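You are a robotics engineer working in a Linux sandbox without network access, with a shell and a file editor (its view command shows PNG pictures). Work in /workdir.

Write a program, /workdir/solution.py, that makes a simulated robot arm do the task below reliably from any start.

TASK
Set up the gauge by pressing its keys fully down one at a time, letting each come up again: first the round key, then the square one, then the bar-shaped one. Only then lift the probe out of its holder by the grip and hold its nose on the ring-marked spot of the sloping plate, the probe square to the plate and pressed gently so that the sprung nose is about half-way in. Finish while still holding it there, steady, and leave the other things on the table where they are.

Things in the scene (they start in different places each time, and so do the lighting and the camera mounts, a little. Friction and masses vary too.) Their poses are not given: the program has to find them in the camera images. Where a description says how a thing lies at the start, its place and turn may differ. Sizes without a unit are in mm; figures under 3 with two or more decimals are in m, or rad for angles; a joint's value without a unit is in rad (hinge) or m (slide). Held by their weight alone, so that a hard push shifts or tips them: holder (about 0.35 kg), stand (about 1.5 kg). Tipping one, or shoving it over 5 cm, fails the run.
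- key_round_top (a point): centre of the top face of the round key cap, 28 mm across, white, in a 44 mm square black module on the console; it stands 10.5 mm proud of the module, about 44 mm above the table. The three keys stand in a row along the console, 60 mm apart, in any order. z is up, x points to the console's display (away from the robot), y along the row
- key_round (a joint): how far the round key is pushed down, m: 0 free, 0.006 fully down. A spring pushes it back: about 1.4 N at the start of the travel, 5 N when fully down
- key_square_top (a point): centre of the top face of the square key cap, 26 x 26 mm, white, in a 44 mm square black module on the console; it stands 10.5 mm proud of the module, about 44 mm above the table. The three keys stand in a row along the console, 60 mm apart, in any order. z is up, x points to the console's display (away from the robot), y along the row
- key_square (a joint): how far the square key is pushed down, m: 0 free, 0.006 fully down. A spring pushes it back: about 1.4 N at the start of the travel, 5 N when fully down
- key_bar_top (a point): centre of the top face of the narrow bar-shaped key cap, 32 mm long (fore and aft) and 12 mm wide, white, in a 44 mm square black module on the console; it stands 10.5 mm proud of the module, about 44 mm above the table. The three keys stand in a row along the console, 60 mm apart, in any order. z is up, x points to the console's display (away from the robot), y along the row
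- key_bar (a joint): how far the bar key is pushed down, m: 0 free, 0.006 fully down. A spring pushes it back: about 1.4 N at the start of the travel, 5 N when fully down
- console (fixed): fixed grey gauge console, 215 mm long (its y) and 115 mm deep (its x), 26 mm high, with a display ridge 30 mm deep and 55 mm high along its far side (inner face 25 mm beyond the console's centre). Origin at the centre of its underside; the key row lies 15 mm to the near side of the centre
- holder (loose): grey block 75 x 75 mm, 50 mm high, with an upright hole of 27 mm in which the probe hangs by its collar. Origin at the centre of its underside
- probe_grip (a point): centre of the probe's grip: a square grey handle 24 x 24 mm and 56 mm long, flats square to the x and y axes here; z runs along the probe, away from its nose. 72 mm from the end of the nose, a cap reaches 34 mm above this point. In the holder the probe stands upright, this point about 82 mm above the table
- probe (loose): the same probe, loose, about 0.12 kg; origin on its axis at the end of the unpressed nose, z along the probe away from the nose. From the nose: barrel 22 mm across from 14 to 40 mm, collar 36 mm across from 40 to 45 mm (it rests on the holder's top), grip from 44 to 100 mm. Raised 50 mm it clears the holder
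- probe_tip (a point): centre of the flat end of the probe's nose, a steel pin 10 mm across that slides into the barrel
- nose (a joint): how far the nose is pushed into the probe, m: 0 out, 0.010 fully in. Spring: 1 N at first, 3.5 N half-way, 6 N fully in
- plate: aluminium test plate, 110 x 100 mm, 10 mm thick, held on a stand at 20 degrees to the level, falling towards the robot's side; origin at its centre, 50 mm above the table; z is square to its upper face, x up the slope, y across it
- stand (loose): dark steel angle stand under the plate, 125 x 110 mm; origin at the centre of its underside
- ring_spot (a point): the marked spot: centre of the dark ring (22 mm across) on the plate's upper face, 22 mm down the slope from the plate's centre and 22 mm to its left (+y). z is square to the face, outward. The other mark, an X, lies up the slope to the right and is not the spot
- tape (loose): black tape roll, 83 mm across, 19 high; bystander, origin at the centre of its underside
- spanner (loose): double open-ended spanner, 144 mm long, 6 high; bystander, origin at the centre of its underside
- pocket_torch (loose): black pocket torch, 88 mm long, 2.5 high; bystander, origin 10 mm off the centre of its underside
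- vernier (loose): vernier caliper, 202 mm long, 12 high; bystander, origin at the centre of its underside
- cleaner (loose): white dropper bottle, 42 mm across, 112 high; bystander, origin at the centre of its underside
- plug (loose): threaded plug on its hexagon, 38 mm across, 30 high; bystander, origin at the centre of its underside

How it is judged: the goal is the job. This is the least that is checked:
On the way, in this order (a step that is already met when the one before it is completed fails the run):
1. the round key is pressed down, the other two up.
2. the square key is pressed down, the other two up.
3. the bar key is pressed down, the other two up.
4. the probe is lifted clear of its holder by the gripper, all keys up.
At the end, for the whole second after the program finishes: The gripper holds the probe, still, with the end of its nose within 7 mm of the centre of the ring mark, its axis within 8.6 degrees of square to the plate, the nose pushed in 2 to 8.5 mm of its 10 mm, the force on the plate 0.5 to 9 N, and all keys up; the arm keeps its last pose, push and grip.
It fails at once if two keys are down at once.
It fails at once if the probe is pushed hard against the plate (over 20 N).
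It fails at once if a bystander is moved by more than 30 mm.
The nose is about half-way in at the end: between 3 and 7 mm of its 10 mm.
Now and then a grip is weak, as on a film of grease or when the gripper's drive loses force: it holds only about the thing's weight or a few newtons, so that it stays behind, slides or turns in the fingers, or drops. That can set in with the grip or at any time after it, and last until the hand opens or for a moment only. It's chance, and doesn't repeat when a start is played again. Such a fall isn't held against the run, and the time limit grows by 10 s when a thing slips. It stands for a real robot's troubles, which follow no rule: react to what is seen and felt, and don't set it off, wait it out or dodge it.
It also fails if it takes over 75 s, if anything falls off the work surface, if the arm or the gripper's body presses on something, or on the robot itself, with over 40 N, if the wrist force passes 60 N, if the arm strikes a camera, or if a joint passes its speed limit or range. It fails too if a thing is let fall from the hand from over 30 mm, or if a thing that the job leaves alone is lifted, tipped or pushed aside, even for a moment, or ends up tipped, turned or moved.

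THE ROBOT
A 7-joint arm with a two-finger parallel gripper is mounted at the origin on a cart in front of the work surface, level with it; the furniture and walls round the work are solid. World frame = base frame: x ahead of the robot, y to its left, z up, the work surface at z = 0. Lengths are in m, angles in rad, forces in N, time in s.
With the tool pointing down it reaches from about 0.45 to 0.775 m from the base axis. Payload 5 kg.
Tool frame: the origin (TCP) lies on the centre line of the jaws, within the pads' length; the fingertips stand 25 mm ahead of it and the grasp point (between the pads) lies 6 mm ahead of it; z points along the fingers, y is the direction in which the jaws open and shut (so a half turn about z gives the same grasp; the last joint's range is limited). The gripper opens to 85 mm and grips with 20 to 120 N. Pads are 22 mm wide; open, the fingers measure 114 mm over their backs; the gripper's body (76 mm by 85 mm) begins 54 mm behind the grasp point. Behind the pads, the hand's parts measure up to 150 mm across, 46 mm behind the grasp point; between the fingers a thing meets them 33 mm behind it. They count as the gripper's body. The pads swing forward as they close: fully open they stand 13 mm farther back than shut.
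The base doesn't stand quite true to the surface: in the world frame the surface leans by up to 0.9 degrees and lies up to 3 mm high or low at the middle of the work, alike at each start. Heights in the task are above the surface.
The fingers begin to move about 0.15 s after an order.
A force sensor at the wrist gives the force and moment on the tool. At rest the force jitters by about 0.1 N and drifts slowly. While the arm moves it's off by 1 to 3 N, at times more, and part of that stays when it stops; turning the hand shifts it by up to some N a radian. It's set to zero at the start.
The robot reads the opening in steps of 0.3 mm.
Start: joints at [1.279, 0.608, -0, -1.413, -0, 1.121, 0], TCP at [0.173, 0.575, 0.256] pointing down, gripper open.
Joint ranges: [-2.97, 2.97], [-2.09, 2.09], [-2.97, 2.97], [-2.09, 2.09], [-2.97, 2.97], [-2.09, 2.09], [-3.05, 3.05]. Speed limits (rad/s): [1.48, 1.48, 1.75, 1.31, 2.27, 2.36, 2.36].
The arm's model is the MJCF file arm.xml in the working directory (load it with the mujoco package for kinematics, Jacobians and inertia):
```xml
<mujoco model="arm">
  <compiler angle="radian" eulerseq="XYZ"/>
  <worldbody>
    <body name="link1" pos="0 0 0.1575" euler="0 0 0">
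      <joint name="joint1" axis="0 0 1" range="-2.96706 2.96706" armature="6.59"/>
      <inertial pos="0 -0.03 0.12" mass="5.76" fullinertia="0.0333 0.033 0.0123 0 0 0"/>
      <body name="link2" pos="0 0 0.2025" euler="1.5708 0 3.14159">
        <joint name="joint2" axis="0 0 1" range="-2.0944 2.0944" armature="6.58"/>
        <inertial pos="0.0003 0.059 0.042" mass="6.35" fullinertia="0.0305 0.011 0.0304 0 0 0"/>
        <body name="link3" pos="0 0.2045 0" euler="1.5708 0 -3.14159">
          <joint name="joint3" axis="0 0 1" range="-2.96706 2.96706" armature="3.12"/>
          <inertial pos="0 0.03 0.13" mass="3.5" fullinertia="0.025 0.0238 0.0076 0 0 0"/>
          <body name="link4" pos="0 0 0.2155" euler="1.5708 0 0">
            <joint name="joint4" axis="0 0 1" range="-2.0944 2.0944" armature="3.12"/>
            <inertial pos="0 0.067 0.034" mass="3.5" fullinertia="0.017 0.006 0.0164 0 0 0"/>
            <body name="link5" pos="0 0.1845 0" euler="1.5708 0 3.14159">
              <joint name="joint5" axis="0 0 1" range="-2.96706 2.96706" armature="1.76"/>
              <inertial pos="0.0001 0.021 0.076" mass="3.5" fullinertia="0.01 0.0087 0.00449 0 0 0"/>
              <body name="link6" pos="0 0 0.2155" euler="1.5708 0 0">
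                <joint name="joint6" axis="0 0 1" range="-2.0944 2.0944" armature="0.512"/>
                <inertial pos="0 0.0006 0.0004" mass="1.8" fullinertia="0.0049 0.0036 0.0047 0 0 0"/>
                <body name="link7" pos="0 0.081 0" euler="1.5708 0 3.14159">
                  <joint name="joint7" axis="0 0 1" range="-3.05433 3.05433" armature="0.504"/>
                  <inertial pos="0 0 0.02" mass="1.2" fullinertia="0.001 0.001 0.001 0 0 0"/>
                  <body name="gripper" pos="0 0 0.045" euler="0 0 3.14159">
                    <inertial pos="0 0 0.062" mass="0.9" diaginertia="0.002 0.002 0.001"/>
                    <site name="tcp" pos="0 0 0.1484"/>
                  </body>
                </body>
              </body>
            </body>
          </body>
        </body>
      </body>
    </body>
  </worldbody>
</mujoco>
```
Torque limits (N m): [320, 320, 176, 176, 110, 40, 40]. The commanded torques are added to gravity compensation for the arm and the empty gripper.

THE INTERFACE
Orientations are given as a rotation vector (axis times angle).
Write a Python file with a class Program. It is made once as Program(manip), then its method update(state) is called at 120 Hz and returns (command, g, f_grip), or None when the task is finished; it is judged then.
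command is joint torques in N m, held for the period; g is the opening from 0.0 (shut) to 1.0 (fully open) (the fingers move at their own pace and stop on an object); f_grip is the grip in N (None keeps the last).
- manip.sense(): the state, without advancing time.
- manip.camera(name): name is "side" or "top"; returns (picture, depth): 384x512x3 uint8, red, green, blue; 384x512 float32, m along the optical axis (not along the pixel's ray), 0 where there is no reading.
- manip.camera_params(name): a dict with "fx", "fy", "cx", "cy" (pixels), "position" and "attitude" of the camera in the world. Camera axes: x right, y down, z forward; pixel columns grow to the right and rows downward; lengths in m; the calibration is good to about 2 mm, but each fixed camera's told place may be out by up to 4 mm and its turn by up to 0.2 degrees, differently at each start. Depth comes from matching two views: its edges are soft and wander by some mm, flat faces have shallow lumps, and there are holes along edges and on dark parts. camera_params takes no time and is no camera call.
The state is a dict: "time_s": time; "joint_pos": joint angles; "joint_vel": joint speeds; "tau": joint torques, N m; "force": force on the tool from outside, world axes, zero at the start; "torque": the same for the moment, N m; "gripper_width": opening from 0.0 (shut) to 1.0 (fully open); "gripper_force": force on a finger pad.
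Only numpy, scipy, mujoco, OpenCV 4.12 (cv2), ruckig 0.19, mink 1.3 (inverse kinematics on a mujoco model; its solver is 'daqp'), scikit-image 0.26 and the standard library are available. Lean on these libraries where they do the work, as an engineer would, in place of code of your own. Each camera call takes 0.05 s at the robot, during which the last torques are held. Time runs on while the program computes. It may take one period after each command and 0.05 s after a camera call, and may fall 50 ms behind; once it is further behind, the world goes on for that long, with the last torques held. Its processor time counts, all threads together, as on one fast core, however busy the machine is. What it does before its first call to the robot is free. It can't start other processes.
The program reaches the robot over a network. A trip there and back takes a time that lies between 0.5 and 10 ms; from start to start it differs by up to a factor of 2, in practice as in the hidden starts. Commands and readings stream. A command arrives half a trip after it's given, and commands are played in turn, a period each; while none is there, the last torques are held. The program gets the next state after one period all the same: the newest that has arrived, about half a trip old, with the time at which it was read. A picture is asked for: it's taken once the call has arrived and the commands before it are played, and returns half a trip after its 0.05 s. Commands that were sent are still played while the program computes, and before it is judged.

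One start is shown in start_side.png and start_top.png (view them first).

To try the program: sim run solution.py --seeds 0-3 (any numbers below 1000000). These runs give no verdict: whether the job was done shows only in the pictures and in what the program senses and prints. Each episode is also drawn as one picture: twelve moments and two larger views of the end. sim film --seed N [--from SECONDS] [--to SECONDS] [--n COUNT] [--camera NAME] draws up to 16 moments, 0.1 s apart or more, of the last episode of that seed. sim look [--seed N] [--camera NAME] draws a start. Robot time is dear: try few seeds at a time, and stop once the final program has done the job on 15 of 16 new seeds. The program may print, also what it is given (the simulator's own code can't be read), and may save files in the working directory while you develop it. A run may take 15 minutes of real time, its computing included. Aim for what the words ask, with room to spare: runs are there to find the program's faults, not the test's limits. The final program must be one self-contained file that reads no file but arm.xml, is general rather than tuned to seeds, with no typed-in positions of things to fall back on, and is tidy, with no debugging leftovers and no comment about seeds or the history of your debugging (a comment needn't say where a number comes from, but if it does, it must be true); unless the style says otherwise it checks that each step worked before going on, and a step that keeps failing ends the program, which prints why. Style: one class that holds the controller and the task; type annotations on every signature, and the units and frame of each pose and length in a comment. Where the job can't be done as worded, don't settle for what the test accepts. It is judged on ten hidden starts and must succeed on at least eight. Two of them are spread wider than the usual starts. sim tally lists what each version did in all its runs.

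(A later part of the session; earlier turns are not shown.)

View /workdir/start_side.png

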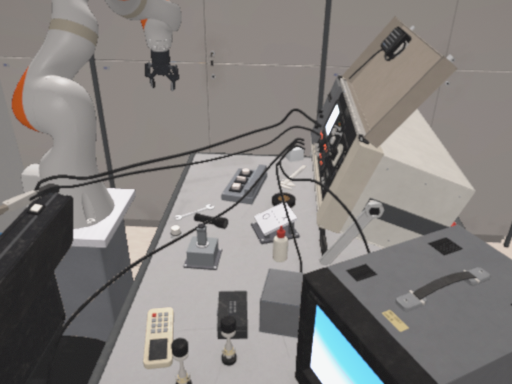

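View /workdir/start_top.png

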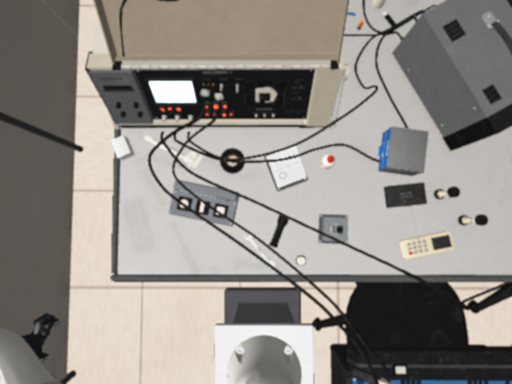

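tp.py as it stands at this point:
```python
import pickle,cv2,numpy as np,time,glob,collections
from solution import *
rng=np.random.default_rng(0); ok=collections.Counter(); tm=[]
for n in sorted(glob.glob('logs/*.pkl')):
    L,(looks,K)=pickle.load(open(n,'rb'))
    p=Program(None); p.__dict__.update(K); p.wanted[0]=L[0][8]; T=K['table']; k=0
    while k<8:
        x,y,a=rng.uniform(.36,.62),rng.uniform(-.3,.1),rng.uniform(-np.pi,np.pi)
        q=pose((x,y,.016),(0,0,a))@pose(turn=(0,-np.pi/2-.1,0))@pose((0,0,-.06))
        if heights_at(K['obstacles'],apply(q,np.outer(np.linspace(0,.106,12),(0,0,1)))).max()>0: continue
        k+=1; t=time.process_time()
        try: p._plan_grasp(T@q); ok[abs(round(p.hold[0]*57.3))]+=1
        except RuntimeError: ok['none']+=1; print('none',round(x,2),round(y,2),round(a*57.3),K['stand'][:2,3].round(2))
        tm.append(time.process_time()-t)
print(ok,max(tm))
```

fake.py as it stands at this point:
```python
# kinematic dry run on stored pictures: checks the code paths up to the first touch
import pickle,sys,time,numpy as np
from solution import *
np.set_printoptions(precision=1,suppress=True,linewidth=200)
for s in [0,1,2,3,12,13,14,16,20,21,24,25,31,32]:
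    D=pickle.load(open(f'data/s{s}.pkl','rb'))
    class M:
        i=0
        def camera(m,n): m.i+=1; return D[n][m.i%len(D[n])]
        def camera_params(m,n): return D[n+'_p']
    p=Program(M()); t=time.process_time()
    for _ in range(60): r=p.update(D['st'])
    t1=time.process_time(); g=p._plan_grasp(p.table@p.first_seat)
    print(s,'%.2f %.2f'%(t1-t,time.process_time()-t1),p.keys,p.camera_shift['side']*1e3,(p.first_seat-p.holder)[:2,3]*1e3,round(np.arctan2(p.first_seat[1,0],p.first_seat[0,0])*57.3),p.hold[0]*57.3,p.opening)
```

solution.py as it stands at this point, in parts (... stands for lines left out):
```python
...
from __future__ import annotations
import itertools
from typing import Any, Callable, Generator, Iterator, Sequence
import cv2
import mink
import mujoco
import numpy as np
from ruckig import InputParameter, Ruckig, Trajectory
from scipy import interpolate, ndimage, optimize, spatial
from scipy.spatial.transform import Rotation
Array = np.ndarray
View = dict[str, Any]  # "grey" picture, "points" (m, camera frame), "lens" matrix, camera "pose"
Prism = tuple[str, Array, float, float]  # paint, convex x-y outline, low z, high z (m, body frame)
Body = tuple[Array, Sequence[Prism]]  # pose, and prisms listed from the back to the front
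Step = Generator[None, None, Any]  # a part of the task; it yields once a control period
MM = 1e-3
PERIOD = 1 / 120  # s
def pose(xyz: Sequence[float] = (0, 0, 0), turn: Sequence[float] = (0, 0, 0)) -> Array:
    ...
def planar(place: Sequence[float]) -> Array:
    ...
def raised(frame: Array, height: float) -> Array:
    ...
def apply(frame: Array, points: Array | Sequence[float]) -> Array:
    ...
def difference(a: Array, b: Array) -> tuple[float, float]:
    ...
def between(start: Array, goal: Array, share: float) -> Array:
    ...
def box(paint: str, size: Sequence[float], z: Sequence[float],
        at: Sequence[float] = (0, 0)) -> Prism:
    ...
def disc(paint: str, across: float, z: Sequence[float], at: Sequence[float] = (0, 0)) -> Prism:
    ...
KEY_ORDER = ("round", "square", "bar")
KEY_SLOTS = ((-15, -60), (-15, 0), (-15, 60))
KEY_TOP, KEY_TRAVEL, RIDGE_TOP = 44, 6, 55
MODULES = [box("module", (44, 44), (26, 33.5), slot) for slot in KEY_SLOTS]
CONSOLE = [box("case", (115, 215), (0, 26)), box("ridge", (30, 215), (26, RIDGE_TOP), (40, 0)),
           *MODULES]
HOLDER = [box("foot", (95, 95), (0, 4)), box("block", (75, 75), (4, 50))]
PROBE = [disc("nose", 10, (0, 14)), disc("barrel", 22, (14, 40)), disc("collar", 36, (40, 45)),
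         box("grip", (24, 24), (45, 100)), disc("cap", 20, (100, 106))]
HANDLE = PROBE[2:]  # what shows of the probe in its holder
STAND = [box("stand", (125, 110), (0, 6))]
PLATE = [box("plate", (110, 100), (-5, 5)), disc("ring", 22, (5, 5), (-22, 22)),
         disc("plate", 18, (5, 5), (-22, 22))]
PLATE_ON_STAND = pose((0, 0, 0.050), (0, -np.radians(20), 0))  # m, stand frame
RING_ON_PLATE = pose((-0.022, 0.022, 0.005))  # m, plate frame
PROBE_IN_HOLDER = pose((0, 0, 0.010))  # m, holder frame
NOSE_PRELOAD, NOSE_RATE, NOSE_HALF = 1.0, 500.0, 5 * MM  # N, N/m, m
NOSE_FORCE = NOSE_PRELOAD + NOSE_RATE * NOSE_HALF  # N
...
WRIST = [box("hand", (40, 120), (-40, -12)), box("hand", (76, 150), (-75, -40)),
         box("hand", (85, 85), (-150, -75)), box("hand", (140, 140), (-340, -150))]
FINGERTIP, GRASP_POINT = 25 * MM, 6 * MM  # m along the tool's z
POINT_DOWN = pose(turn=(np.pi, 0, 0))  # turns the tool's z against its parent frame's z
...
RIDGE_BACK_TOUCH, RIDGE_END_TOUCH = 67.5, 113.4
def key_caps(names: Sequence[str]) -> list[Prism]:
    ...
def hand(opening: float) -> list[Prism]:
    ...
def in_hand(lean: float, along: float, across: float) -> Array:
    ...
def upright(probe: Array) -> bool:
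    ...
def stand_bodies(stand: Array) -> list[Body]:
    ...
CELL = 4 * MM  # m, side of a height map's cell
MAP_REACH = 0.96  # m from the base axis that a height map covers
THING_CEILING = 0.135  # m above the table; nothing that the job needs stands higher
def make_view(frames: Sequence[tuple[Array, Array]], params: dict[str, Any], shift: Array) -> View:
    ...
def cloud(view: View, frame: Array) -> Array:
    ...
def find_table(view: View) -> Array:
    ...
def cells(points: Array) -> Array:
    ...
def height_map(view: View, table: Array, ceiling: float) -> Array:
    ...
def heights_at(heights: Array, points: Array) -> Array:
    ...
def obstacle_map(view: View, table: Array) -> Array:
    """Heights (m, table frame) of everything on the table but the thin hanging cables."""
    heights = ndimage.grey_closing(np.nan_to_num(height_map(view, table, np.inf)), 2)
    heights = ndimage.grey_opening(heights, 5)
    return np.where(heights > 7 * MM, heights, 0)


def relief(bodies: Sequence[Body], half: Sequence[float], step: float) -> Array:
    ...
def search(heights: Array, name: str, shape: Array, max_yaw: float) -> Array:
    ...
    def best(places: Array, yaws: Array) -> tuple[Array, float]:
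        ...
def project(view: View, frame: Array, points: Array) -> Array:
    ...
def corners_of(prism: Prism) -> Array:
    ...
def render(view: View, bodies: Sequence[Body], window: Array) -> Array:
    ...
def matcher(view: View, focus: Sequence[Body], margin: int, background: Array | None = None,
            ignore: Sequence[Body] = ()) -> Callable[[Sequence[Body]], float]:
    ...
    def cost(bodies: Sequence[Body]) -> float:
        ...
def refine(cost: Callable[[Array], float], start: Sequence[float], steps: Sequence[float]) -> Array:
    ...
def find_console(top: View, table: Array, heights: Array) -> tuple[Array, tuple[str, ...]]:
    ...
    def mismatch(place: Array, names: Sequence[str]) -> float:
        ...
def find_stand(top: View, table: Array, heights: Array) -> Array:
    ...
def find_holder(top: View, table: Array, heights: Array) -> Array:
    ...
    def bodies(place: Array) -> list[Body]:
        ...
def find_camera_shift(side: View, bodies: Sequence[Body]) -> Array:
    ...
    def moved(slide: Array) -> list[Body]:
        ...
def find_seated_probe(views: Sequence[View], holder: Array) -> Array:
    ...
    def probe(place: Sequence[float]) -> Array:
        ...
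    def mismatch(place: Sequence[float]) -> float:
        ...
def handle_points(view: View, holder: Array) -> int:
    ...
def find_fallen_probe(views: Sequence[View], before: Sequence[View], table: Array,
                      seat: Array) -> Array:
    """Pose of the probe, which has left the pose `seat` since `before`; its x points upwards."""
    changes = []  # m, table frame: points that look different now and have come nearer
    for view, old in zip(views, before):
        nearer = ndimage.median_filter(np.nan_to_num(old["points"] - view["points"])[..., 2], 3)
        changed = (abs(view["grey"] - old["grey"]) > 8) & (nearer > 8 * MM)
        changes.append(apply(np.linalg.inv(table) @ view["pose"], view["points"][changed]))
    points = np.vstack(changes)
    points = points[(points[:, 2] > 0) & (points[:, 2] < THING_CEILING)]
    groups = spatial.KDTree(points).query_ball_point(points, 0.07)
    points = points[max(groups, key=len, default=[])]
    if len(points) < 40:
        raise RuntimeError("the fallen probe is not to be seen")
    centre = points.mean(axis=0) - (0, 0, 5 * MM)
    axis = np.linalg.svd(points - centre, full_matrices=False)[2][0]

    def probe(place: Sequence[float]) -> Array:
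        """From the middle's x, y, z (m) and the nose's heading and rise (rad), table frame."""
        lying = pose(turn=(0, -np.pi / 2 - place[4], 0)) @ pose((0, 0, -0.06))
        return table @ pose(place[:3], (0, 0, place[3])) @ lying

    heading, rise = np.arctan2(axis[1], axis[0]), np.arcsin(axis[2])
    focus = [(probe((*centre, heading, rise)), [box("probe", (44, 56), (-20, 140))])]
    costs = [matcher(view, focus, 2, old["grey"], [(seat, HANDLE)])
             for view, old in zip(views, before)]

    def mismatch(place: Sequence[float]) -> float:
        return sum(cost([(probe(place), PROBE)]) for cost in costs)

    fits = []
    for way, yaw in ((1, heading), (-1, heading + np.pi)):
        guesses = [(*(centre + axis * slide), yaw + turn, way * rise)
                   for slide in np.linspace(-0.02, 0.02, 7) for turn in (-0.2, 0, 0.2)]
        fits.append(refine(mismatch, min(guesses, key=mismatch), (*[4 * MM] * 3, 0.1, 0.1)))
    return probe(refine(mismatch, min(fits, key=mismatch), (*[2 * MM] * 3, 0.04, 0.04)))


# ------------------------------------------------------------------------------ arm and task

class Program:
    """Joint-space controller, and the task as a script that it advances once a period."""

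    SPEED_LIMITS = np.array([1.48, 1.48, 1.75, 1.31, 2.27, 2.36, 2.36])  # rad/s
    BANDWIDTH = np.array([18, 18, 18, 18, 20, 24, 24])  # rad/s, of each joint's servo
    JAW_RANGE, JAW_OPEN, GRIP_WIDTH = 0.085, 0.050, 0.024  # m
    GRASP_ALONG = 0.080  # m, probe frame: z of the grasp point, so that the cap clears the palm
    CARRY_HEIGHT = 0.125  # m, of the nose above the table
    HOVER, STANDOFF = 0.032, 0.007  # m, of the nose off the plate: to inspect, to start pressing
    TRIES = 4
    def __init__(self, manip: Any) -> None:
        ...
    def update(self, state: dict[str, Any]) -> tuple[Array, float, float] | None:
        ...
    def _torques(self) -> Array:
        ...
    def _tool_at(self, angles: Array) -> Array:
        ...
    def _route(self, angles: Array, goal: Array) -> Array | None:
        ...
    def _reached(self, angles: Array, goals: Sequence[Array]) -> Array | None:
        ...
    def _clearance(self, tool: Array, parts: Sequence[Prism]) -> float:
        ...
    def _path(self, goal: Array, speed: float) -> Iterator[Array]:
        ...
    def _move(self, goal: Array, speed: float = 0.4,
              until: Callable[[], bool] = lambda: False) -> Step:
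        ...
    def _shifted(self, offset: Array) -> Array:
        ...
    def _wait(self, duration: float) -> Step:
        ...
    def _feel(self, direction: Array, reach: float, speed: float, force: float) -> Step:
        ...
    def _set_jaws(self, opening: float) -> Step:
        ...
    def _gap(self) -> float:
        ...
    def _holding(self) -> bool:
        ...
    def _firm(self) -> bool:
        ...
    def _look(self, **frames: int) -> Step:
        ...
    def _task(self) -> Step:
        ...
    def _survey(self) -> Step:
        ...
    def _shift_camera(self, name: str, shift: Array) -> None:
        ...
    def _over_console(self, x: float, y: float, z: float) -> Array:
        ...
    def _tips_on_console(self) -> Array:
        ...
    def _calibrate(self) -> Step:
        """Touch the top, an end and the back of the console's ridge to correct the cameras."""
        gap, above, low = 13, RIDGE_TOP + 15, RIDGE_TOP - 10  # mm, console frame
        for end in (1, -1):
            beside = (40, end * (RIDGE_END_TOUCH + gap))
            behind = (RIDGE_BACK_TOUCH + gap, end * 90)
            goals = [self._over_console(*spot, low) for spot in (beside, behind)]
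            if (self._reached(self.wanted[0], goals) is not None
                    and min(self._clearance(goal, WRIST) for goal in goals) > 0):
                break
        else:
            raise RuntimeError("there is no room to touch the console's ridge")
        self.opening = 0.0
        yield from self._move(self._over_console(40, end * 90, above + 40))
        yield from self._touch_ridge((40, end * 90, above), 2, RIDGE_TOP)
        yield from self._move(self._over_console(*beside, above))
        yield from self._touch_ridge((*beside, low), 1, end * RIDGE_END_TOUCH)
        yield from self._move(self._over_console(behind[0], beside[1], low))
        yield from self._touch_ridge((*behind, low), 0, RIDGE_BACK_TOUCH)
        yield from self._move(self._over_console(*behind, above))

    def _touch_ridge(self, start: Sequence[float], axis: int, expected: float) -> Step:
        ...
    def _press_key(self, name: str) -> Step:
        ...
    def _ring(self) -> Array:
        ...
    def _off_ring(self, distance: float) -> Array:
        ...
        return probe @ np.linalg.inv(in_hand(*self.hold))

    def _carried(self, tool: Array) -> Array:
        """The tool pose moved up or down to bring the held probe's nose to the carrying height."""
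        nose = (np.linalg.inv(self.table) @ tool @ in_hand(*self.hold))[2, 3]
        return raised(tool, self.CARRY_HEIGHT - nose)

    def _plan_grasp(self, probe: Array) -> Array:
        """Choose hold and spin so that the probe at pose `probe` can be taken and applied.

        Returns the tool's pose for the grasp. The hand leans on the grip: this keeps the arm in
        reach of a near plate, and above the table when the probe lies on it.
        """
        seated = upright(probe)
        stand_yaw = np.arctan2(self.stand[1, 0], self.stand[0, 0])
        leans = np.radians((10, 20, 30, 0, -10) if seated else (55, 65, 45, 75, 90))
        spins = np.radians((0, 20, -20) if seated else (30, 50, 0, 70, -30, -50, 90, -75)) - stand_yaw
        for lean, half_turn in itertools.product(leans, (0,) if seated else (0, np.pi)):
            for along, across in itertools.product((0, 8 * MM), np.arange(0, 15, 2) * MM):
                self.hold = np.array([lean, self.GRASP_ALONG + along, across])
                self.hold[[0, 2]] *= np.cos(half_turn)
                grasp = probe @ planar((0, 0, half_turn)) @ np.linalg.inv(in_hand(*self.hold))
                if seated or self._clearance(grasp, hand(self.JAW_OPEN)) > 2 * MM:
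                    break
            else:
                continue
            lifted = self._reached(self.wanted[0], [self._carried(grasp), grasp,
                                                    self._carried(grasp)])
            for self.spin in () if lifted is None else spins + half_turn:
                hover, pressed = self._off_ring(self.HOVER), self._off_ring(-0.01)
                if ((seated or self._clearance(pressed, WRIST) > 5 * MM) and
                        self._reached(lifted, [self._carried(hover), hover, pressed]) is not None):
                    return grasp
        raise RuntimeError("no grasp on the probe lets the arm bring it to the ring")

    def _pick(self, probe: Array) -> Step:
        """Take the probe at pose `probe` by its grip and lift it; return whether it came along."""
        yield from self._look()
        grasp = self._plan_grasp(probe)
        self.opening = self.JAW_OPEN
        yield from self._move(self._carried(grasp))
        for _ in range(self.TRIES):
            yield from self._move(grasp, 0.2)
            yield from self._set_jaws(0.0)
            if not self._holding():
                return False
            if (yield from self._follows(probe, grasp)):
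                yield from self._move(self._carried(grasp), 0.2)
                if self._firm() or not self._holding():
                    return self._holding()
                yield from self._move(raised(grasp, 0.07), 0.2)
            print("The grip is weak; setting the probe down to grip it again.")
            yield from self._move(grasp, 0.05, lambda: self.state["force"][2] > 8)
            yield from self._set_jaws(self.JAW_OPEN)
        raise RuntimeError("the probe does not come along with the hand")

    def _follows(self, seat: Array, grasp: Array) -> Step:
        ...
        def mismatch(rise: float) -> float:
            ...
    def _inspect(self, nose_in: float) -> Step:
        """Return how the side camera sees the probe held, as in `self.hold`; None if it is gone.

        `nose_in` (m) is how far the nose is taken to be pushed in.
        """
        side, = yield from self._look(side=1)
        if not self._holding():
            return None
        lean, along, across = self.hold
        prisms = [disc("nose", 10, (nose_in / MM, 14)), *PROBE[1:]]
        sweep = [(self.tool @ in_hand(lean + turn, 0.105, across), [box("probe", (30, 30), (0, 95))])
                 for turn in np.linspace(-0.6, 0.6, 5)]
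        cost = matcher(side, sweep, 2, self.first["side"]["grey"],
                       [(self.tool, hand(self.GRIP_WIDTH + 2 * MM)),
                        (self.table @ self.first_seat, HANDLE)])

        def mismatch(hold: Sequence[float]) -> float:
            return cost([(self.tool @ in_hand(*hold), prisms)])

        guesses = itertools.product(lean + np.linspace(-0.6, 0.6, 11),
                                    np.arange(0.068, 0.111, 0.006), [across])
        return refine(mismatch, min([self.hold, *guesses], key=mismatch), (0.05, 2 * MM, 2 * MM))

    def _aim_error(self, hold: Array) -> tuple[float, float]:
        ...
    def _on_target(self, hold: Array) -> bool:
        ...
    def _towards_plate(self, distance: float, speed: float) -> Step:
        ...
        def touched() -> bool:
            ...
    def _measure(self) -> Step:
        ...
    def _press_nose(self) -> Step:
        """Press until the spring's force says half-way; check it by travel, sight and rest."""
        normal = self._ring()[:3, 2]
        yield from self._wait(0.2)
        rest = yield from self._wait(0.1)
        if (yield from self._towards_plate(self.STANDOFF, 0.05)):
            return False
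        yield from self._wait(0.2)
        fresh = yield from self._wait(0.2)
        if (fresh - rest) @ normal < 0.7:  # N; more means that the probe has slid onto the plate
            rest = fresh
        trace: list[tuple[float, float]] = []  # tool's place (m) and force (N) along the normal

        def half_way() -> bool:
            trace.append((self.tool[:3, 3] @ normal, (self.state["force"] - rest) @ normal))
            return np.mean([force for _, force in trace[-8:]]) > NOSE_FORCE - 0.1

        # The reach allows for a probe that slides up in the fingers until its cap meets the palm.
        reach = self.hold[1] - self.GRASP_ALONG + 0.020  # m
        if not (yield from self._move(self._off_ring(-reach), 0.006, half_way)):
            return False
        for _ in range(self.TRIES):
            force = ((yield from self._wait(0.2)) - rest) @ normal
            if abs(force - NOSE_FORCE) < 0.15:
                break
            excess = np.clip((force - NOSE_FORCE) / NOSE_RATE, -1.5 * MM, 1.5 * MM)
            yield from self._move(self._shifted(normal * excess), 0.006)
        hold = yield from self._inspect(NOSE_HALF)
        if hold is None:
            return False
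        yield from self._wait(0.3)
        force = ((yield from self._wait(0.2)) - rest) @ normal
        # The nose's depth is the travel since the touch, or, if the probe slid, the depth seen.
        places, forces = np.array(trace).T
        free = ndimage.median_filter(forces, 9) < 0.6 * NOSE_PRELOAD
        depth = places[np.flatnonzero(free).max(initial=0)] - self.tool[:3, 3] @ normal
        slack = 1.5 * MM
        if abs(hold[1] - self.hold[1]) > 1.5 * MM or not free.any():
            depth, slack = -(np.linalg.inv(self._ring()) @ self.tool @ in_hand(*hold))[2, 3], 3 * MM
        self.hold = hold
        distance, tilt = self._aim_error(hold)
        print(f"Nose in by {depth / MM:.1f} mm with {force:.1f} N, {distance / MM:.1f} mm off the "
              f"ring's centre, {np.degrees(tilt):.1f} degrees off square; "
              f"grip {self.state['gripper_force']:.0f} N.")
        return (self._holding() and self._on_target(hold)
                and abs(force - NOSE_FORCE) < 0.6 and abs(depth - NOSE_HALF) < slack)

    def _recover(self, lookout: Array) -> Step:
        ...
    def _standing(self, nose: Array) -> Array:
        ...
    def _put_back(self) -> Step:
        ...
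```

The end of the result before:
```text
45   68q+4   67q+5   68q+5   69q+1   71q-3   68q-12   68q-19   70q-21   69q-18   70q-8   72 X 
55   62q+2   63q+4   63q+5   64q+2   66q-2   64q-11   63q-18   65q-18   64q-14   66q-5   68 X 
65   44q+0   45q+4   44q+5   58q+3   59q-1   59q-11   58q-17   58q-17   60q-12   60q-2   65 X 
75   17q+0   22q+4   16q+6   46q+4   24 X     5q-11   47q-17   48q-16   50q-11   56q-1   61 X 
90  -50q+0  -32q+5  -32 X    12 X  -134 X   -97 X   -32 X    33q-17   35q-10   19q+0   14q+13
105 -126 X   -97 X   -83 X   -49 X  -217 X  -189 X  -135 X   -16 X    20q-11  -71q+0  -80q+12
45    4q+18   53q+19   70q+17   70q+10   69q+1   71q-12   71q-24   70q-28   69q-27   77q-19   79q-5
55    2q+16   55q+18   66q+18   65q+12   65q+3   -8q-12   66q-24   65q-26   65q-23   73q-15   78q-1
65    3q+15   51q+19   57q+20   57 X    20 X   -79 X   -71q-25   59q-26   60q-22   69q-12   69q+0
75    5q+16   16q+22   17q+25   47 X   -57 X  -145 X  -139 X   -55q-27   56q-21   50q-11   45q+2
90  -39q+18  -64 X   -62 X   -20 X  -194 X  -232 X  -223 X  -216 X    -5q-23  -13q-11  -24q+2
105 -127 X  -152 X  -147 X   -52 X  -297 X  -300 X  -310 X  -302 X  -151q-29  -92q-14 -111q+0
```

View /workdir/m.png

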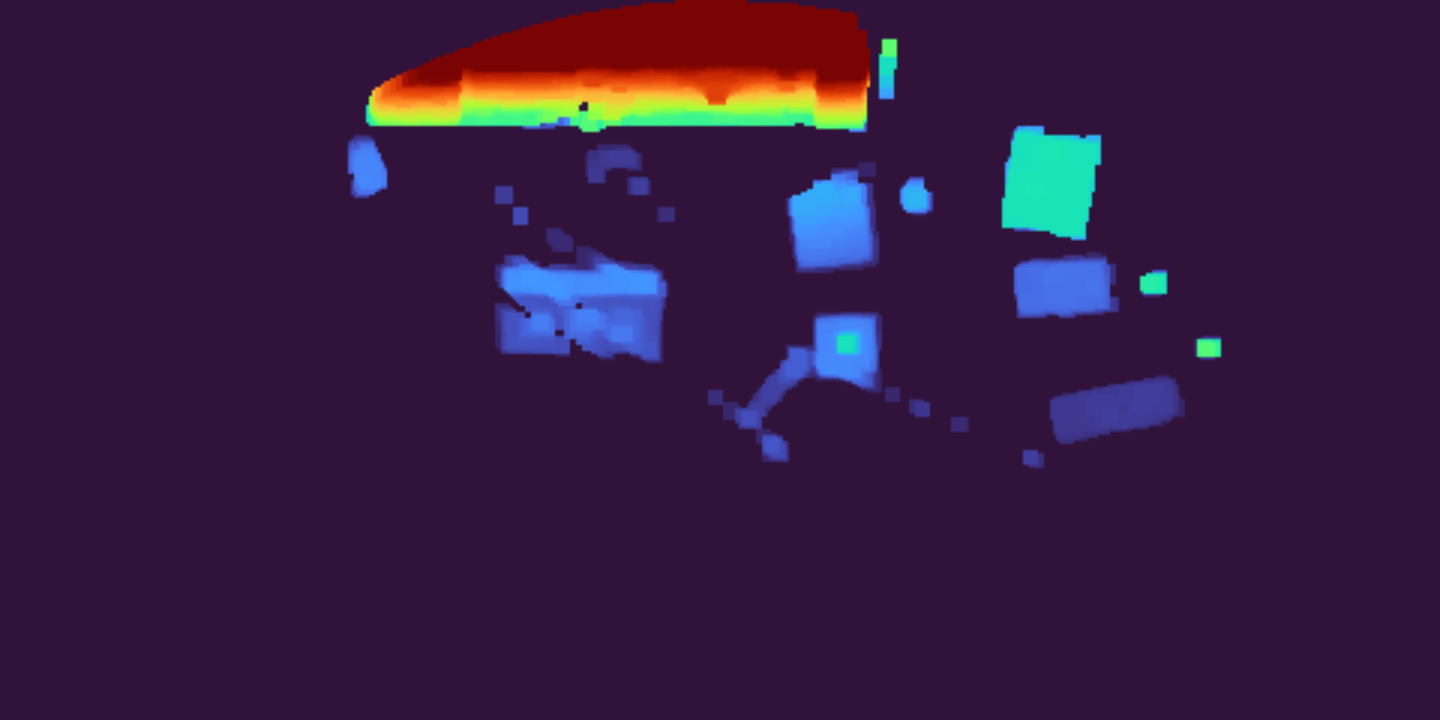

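```bash
cd /workdir; python - <<'E'
s=open('solution.py').read()
def rep(a,b):
    global s
    assert s.count(a)==1,a
    s=s.replace(a,b)
rep('''            lifted = self._reached(self.wanted[0], [self._carried(grasp), grasp,
                                                    self._carried(grasp)])
''','''            way = [*self._detour(probe), self._carried(grasp)]
            lifted = self._reached(self.wanted[0], [*way, grasp, *way[::-1]])
''')
rep('''    def _plan_grasp''','''    def _detour(self, probe: Array) -> list[Array]:
        """Tool poses to pass on the way to and from the probe at pose `probe`.

        A fallen probe may point anywhere, so the hand turns to it from a relaxed pose above.
        """
        bearing = np.arctan2(probe[1, 3], probe[0, 3])
        relaxed = planar((0, 0, bearing)) @ pose((0.52, 0, 0.22)) @ POINT_DOWN
        return [] if upright(probe) else [relaxed]

    def _plan_grasp''')
rep('''        yield from self._move(self._carried(grasp))
''','''        for goal in (*self._detour(probe), self._carried(grasp)):
            yield from self._move(goal)
''')
rep('''                if self._firm() or not self._holding():
                    return self._holding()
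''','''                if not self._holding():
                    return False
                if self._firm():
                    for goal in self._detour(probe):
                        yield from self._move(goal)
                    return True
''')
open('solution.py','w').write(s)
t=open('tp.py').read()
t=t.replace("print('none',round(x,2),round(y,2),round(a*57.3),K['stand'][:2,3].round(2))","print('none',round(x,2),round(y,2),round(a*57.3-np.arctan2(y,x)*57.3),K['stand'][:2,3].round(2),why(p,T@q))")
t=t.replace("rng=np","""def why(p,P):
    o=[]
    for lean in (45,55,65,75,90,100):
      for h in (0,np.pi):
        p.hold=np.array([np.radians(lean)*np.cos(h),.088,.012*np.cos(h)]); g=P@planar((0,0,h))@np.linalg.inv(in_hand(*p.hold))
        way=[*p._detour(P),p._carried(g)]
        o.append('c' if p._clearance(g,hand(.05))<.002 else 'w' if p._reached(p.wanted[0],way) is None else 'g' if p._reached(p.wanted[0],way+[g]) is None else 'P')
      o.append(' ')
    return ''.join(o)
rng=np""")
open('tp.py','w').write(t)
E
OMP_NUM_THREADS=1 python tp.py
```

```text
none 0.52 -0.01 17 [ 0.66 -0.15] cc ww ww ww PP PP 
none 0.41 0.05 9 [ 0.66 -0.15] ww ww ww ww ww ww 
none 0.49 0.06 150 [ 0.66 -0.15] cc cc cc cc cc cc 
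none 0.45 -0.07 -55 [ 0.62 -0.05] cc cc cc cc cc cc 
none 0.45 -0.24 10 [ 0.62 -0.05] cc cc cc cc cc cc 
none 0.41 0.08 -59 [ 0.63 -0.12] ww ww ww ww ww ww 
none 0.37 -0.01 42 [ 0.63 -0.12] cc cc cc cc cc cc 
none 0.38 0.04 -162 [ 0.63 -0.12] cc cc cc cc cc cc 
none 0.51 0.04 -132 [ 0.64 -0.15] cc cc cc cc cc cc 
none 0.47 0.06 -172 [ 0.64 -0.15] cc cc cc cc cc cc 
none 0.38 -0.15 -4 [ 0.64 -0.15] ww ww ww ww ww ww 
none 0.51 -0.3 128 [ 0.64 -0.14] cc cc cc cc cc cc 
none 0.38 -0.1 103 [ 0.64 -0.14] cc cc cc cc cc ww 
none 0.55 -0.26 -12 [ 0.64 -0.14] ww ww ww gg PP PP 
none 0.56 0.07 -141 [ 0.64 -0.14] cc cc cc cc cc cc 
none 0.52 -0.1 -110 [ 0.64 -0.14] cc cc cc cc cc cc 
none 0.39 -0.14 -160 [ 0.64 -0.14] cc cc cc cc cc cc 
none 0.58 -0.13 185 [ 0.66 -0.08] cc cc cc cc cc cc 
none 0.51 -0.26 -12 [ 0.66 -0.08] cc cc cc cc cc cc 
none 0.38 -0.11 -10 [ 0.66 -0.08] ww ww ww ww ww ww 
none 0.54 -0.07 125 [ 0.66 -0.08] cc cc cc cc cc cc 
none 0.45 -0.23 -12 [ 0.64 -0.1 ] cc cc cc cc cc cc 
none 0.39 -0.01 -78 [ 0.64 -0.1 ] cc ww ww ww ww ww 
none 0.37 -0.23 171 [ 0.64 -0.1 ] cc cc cc cc cc cc 
none 0.57 -0.08 -92 [ 0.64 -0.1 ] cc cc cc cc cc cc 
none 0.46 0.1 141 [0.64 0.04] cc cc cc cc cc cc 
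none 0.62 -0.19 137 [0.64 0.04] cc cc cc cc cc cc 
none 0.62 0.03 97 [0.53 0.03] cc cc cc cc cc cc 
none 0.5 -0.21 123 [0.53 0.03] cc cc cc cc cc cc 
none 0.52 -0.13 56 [0.53 0.03] cc cc cc cc cc cc 
none 0.41 0.09 49 [0.53 0.03] ww ww ww ww ww ww 
none 0.48 -0.2 -102 [0.53 0.03] cc cc cc cc cc cc 
none 0.51 -0.15 61 [0.53 0.03] cc cc cc cc cc cc 
none 0.61 0.06 160 [ 0.54 -0.06] cc cc cc cc cc cc 
none 0.41 -0.18 51 [ 0.54 -0.06] ww ww ww ww ww PP 
none 0.4 -0.22 4 [ 0.54 -0.06] ww ww ww ww ww Pw 
none 0.59 -0.17 19 [ 0.54 -0.06] cc cc cc cc cc cc 
none 0.43 -0.01 26 [ 0.54 -0.06] cc cc cc cc cc cc 
none 0.46 -0.11 -88 [ 0.61 -0.14] cc cc cc cc cc cc 
none 0.38 -0.07 95 [ 0.61 -0.14] cc cc cc cc cc cc 
none 0.57 -0.06 -127 [ 0.61 -0.14] cc cc cc cc cc cc 
none 0.48 0.06 -21 [ 0.61 -0.14] ww ww cc cc ww PP 
none 0.36 -0.01 65 [ 0.61 -0.14] ww ww ww ww ww ww 
none 0.4 -0.0 61 [ 0.58 -0.02] cc ww ww ww ww ww 
none 0.47 -0.25 86 [ 0.58 -0.02] cc cc cc cc cc cc 
none 0.44 -0.15 17 [ 0.58 -0.02] cc ww ww cc cc cc 
Counter({'none': 46, 55: 29, 65: 9, 75: 7, 90: 4, 45: 1}) 2.0962548450000007
```

```bash
cd /workdir; python - <<'E'
s=open('solution.py').read()
def rep(a,b):
    global s
    assert s.count(a)==1,a
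    s=s.replace(a,b)
def cut(a,b,new):
    global s
    i=s.index(a); j=s.index(b,i) if b else len(s); s=s[:i]+new+s[j:]
cut("    def _detour","    def _plan_grasp","")
rep('''            way = [*self._detour(probe), self._carried(grasp)]
            lifted = self._reached(self.wanted[0], [*way, grasp, *way[::-1]])
''','''            above = self._carried(grasp)
            lifted = self._reached(self.wanted[0], [above, grasp, above])
''')
rep('''        for goal in (*self._detour(probe), self._carried(grasp)):
            yield from self._move(goal)
''','''        yield from self._move(self._carried(grasp))
''')
rep('''                if not self._holding():
                    return False
                if self._firm():
                    for goal in self._detour(probe):
                        yield from self._move(goal)
                    return True
''','''                if self._firm() or not self._holding():
                    return self._holding()
''')
rep('''    return np.where(heights > 7 * MM, heights, 0)
''','''    blobs = ndimage.label(heights > 7 * MM)[0]
    broad = np.bincount(blobs.ravel())[blobs] * CELL ** 2 > 0.028 ** 2
    return np.where((blobs > 0) & broad, heights, 0)
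''')
rep("0.085, 0.050, 0.024","0.085, 0.044, 0.024")
rep("(55, 65, 45, 75, 90)","(55, 65, 45, 75, 90, 100)")
rep('''        return refine(mismatch, min([self.hold, *guesses], key=mismatch), (0.05, 2 * MM, 2 * MM))
''','''        hold = refine(mismatch, min([self.hold, *guesses], key=mismatch), (0.05, 2 * MM, 2 * MM))
        yield from self._wait(0.05)
        return hold if self._holding() else None
''')
rep('''        if not (yield from self._move(self._off_ring(-reach), 0.006, half_way)):
            return False
''','''        stopped = yield from self._move(self._off_ring(-reach), 0.006,
                                        lambda: half_way() or not self._holding())
        if not (stopped and self._holding()):
            return False
''')
cut("        for end in (1, -1):","        self.opening = 0.0",'''
        def spots(end: int) -> tuple[tuple[float, float], tuple[float, float]]:
            """Where the fingers start to feel for this end and for the back (mm, console frame)."""
            return (40, end * (RIDGE_END_TOUCH + gap)), (RIDGE_BACK_TOUCH + gap, end * 90)

        def room(end: int) -> float:
            """The hand's clearance (m) at this end of the ridge, up to what is ample."""
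            goals = [self._over_console(*spot, low) for spot in spots(end)]
            if self._reached(self.wanted[0], goals) is None:
                return -np.inf
            return min(0.01, *(self._clearance(goal, WRIST) for goal in goals))

        end = max((1, -1), key=room)
        beside, behind = spots(end)
''')
open('solution.py','w').write(s)
t=open('tp.py').read().replace("*p._detour(P),","").replace("hand(.05)","hand(.044)"); open('tp.py','w').write(t)
E
cat > ts.py <<'E'
import pickle,numpy as np,cv2
from solution import *
from multiprocessing import Pool
cv2.setNumThreads(1)
def go(s):
    rng=np.random.default_rng(s); D=pickle.load(open(f'data/s{s}.pkl','rb')); top=make_view(D['top'],D['top_p'],np.zeros(3)); T=find_table(top)
    C,n=find_console(top,T,height_map(top,T,THING_CEILING)); u,v,_=project(top,T@C,np.array([[-.015,0,.044]]))[0]; bad=0; err=[]
    R,Cc=np.indices((384,512))
    for i in range(25):
        a=rng.uniform(.5,.8); d=(R-v)*np.cos(a)-(Cc-u)*np.sin(a); o=rng.uniform(-22,10); dist=np.minimum(abs(d-o),abs(d-o-rng.uniform(9,16)))
        al=cv2.GaussianBlur(np.clip(1.7+.5-dist,0,1),(5,5),.65); g=255*((top['grey']/255)**2.2*(1-al)+al*.015)**(1/2.2)
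        P=top['points'].copy(); P[dist<2.6]=np.nan; m=(dist<1.3)&(rng.random(dist.shape)<.85); P[m]=top['points'][m]*.8
        w=dict(top,grey=g,points=P); C2,n2=find_console(w,T,height_map(w,T,THING_CEILING)); bad+=n2!=n; err.append(np.linalg.norm(apply(C2,(.04,.11,0))-apply(C,(.04,.11,0)))*1e3)
    return s,bad,round(np.mean(err),2),round(max(err),2)
print(Pool(4).map(go,[1,3,20,21,24,32]))
rng=np.random.default_rng(1); L,(looks,K)=pickle.load(open('logs/487163.pkl','rb')); p=Program(None); p.__dict__.update(K); 
q=[l for l in L if l[3][2,3]>.2 and l[0]>9][0][8]; import collections; c=collections.Counter()
for i in range(300):
    p.wanted[0]=q; p.stand=planar((rng.uniform(.47,.74),rng.uniform(-.22,.1),rng.uniform(-.7,.7)))
    r,b=rng.uniform(.43,.74),rng.uniform(-.9,-.25); yaw=b/2+rng.uniform(-.785,.785); P=p.table@planar((r*np.cos(b),r*np.sin(b),yaw))@PROBE_IN_HOLDER
    try: p._plan_grasp(P); c[round(p.hold[0]*57.3)]+=1
    except RuntimeError: c['none']+=1; print(p.stand[:2,3].round(2),round(np.arctan2(p.stand[1,0],p.stand[0,0]),2),round(r,2),round(yaw-b,2))
print(c)
E
OMP_NUM_THREADS=1 python ts.py; OMP_NUM_THREADS=1 python tp.py | tail -1
```

```text
[(1, 0, np.float64(0.14), np.float64(0.32)), (3, 0, np.float64(0.17), np.float64(0.75)), (20, 0, np.float64(0.34), np.float64(0.61)), (21, 0, np.float64(0.14), np.float64(0.24)), (24, 0, np.float64(0.18), np.float64(0.43)), (32, 0, np.float64(0.23), np.float64(0.55))]
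[ 0.47 -0.02] -0.38 0.73 0.1
Counter({10: 258, 20: 39, 30: 2, 'none': 1})
Counter({'none': 44, 55: 31, 65: 8, 75: 7, 90: 4, 100: 2}) 1.7542600990000015
```

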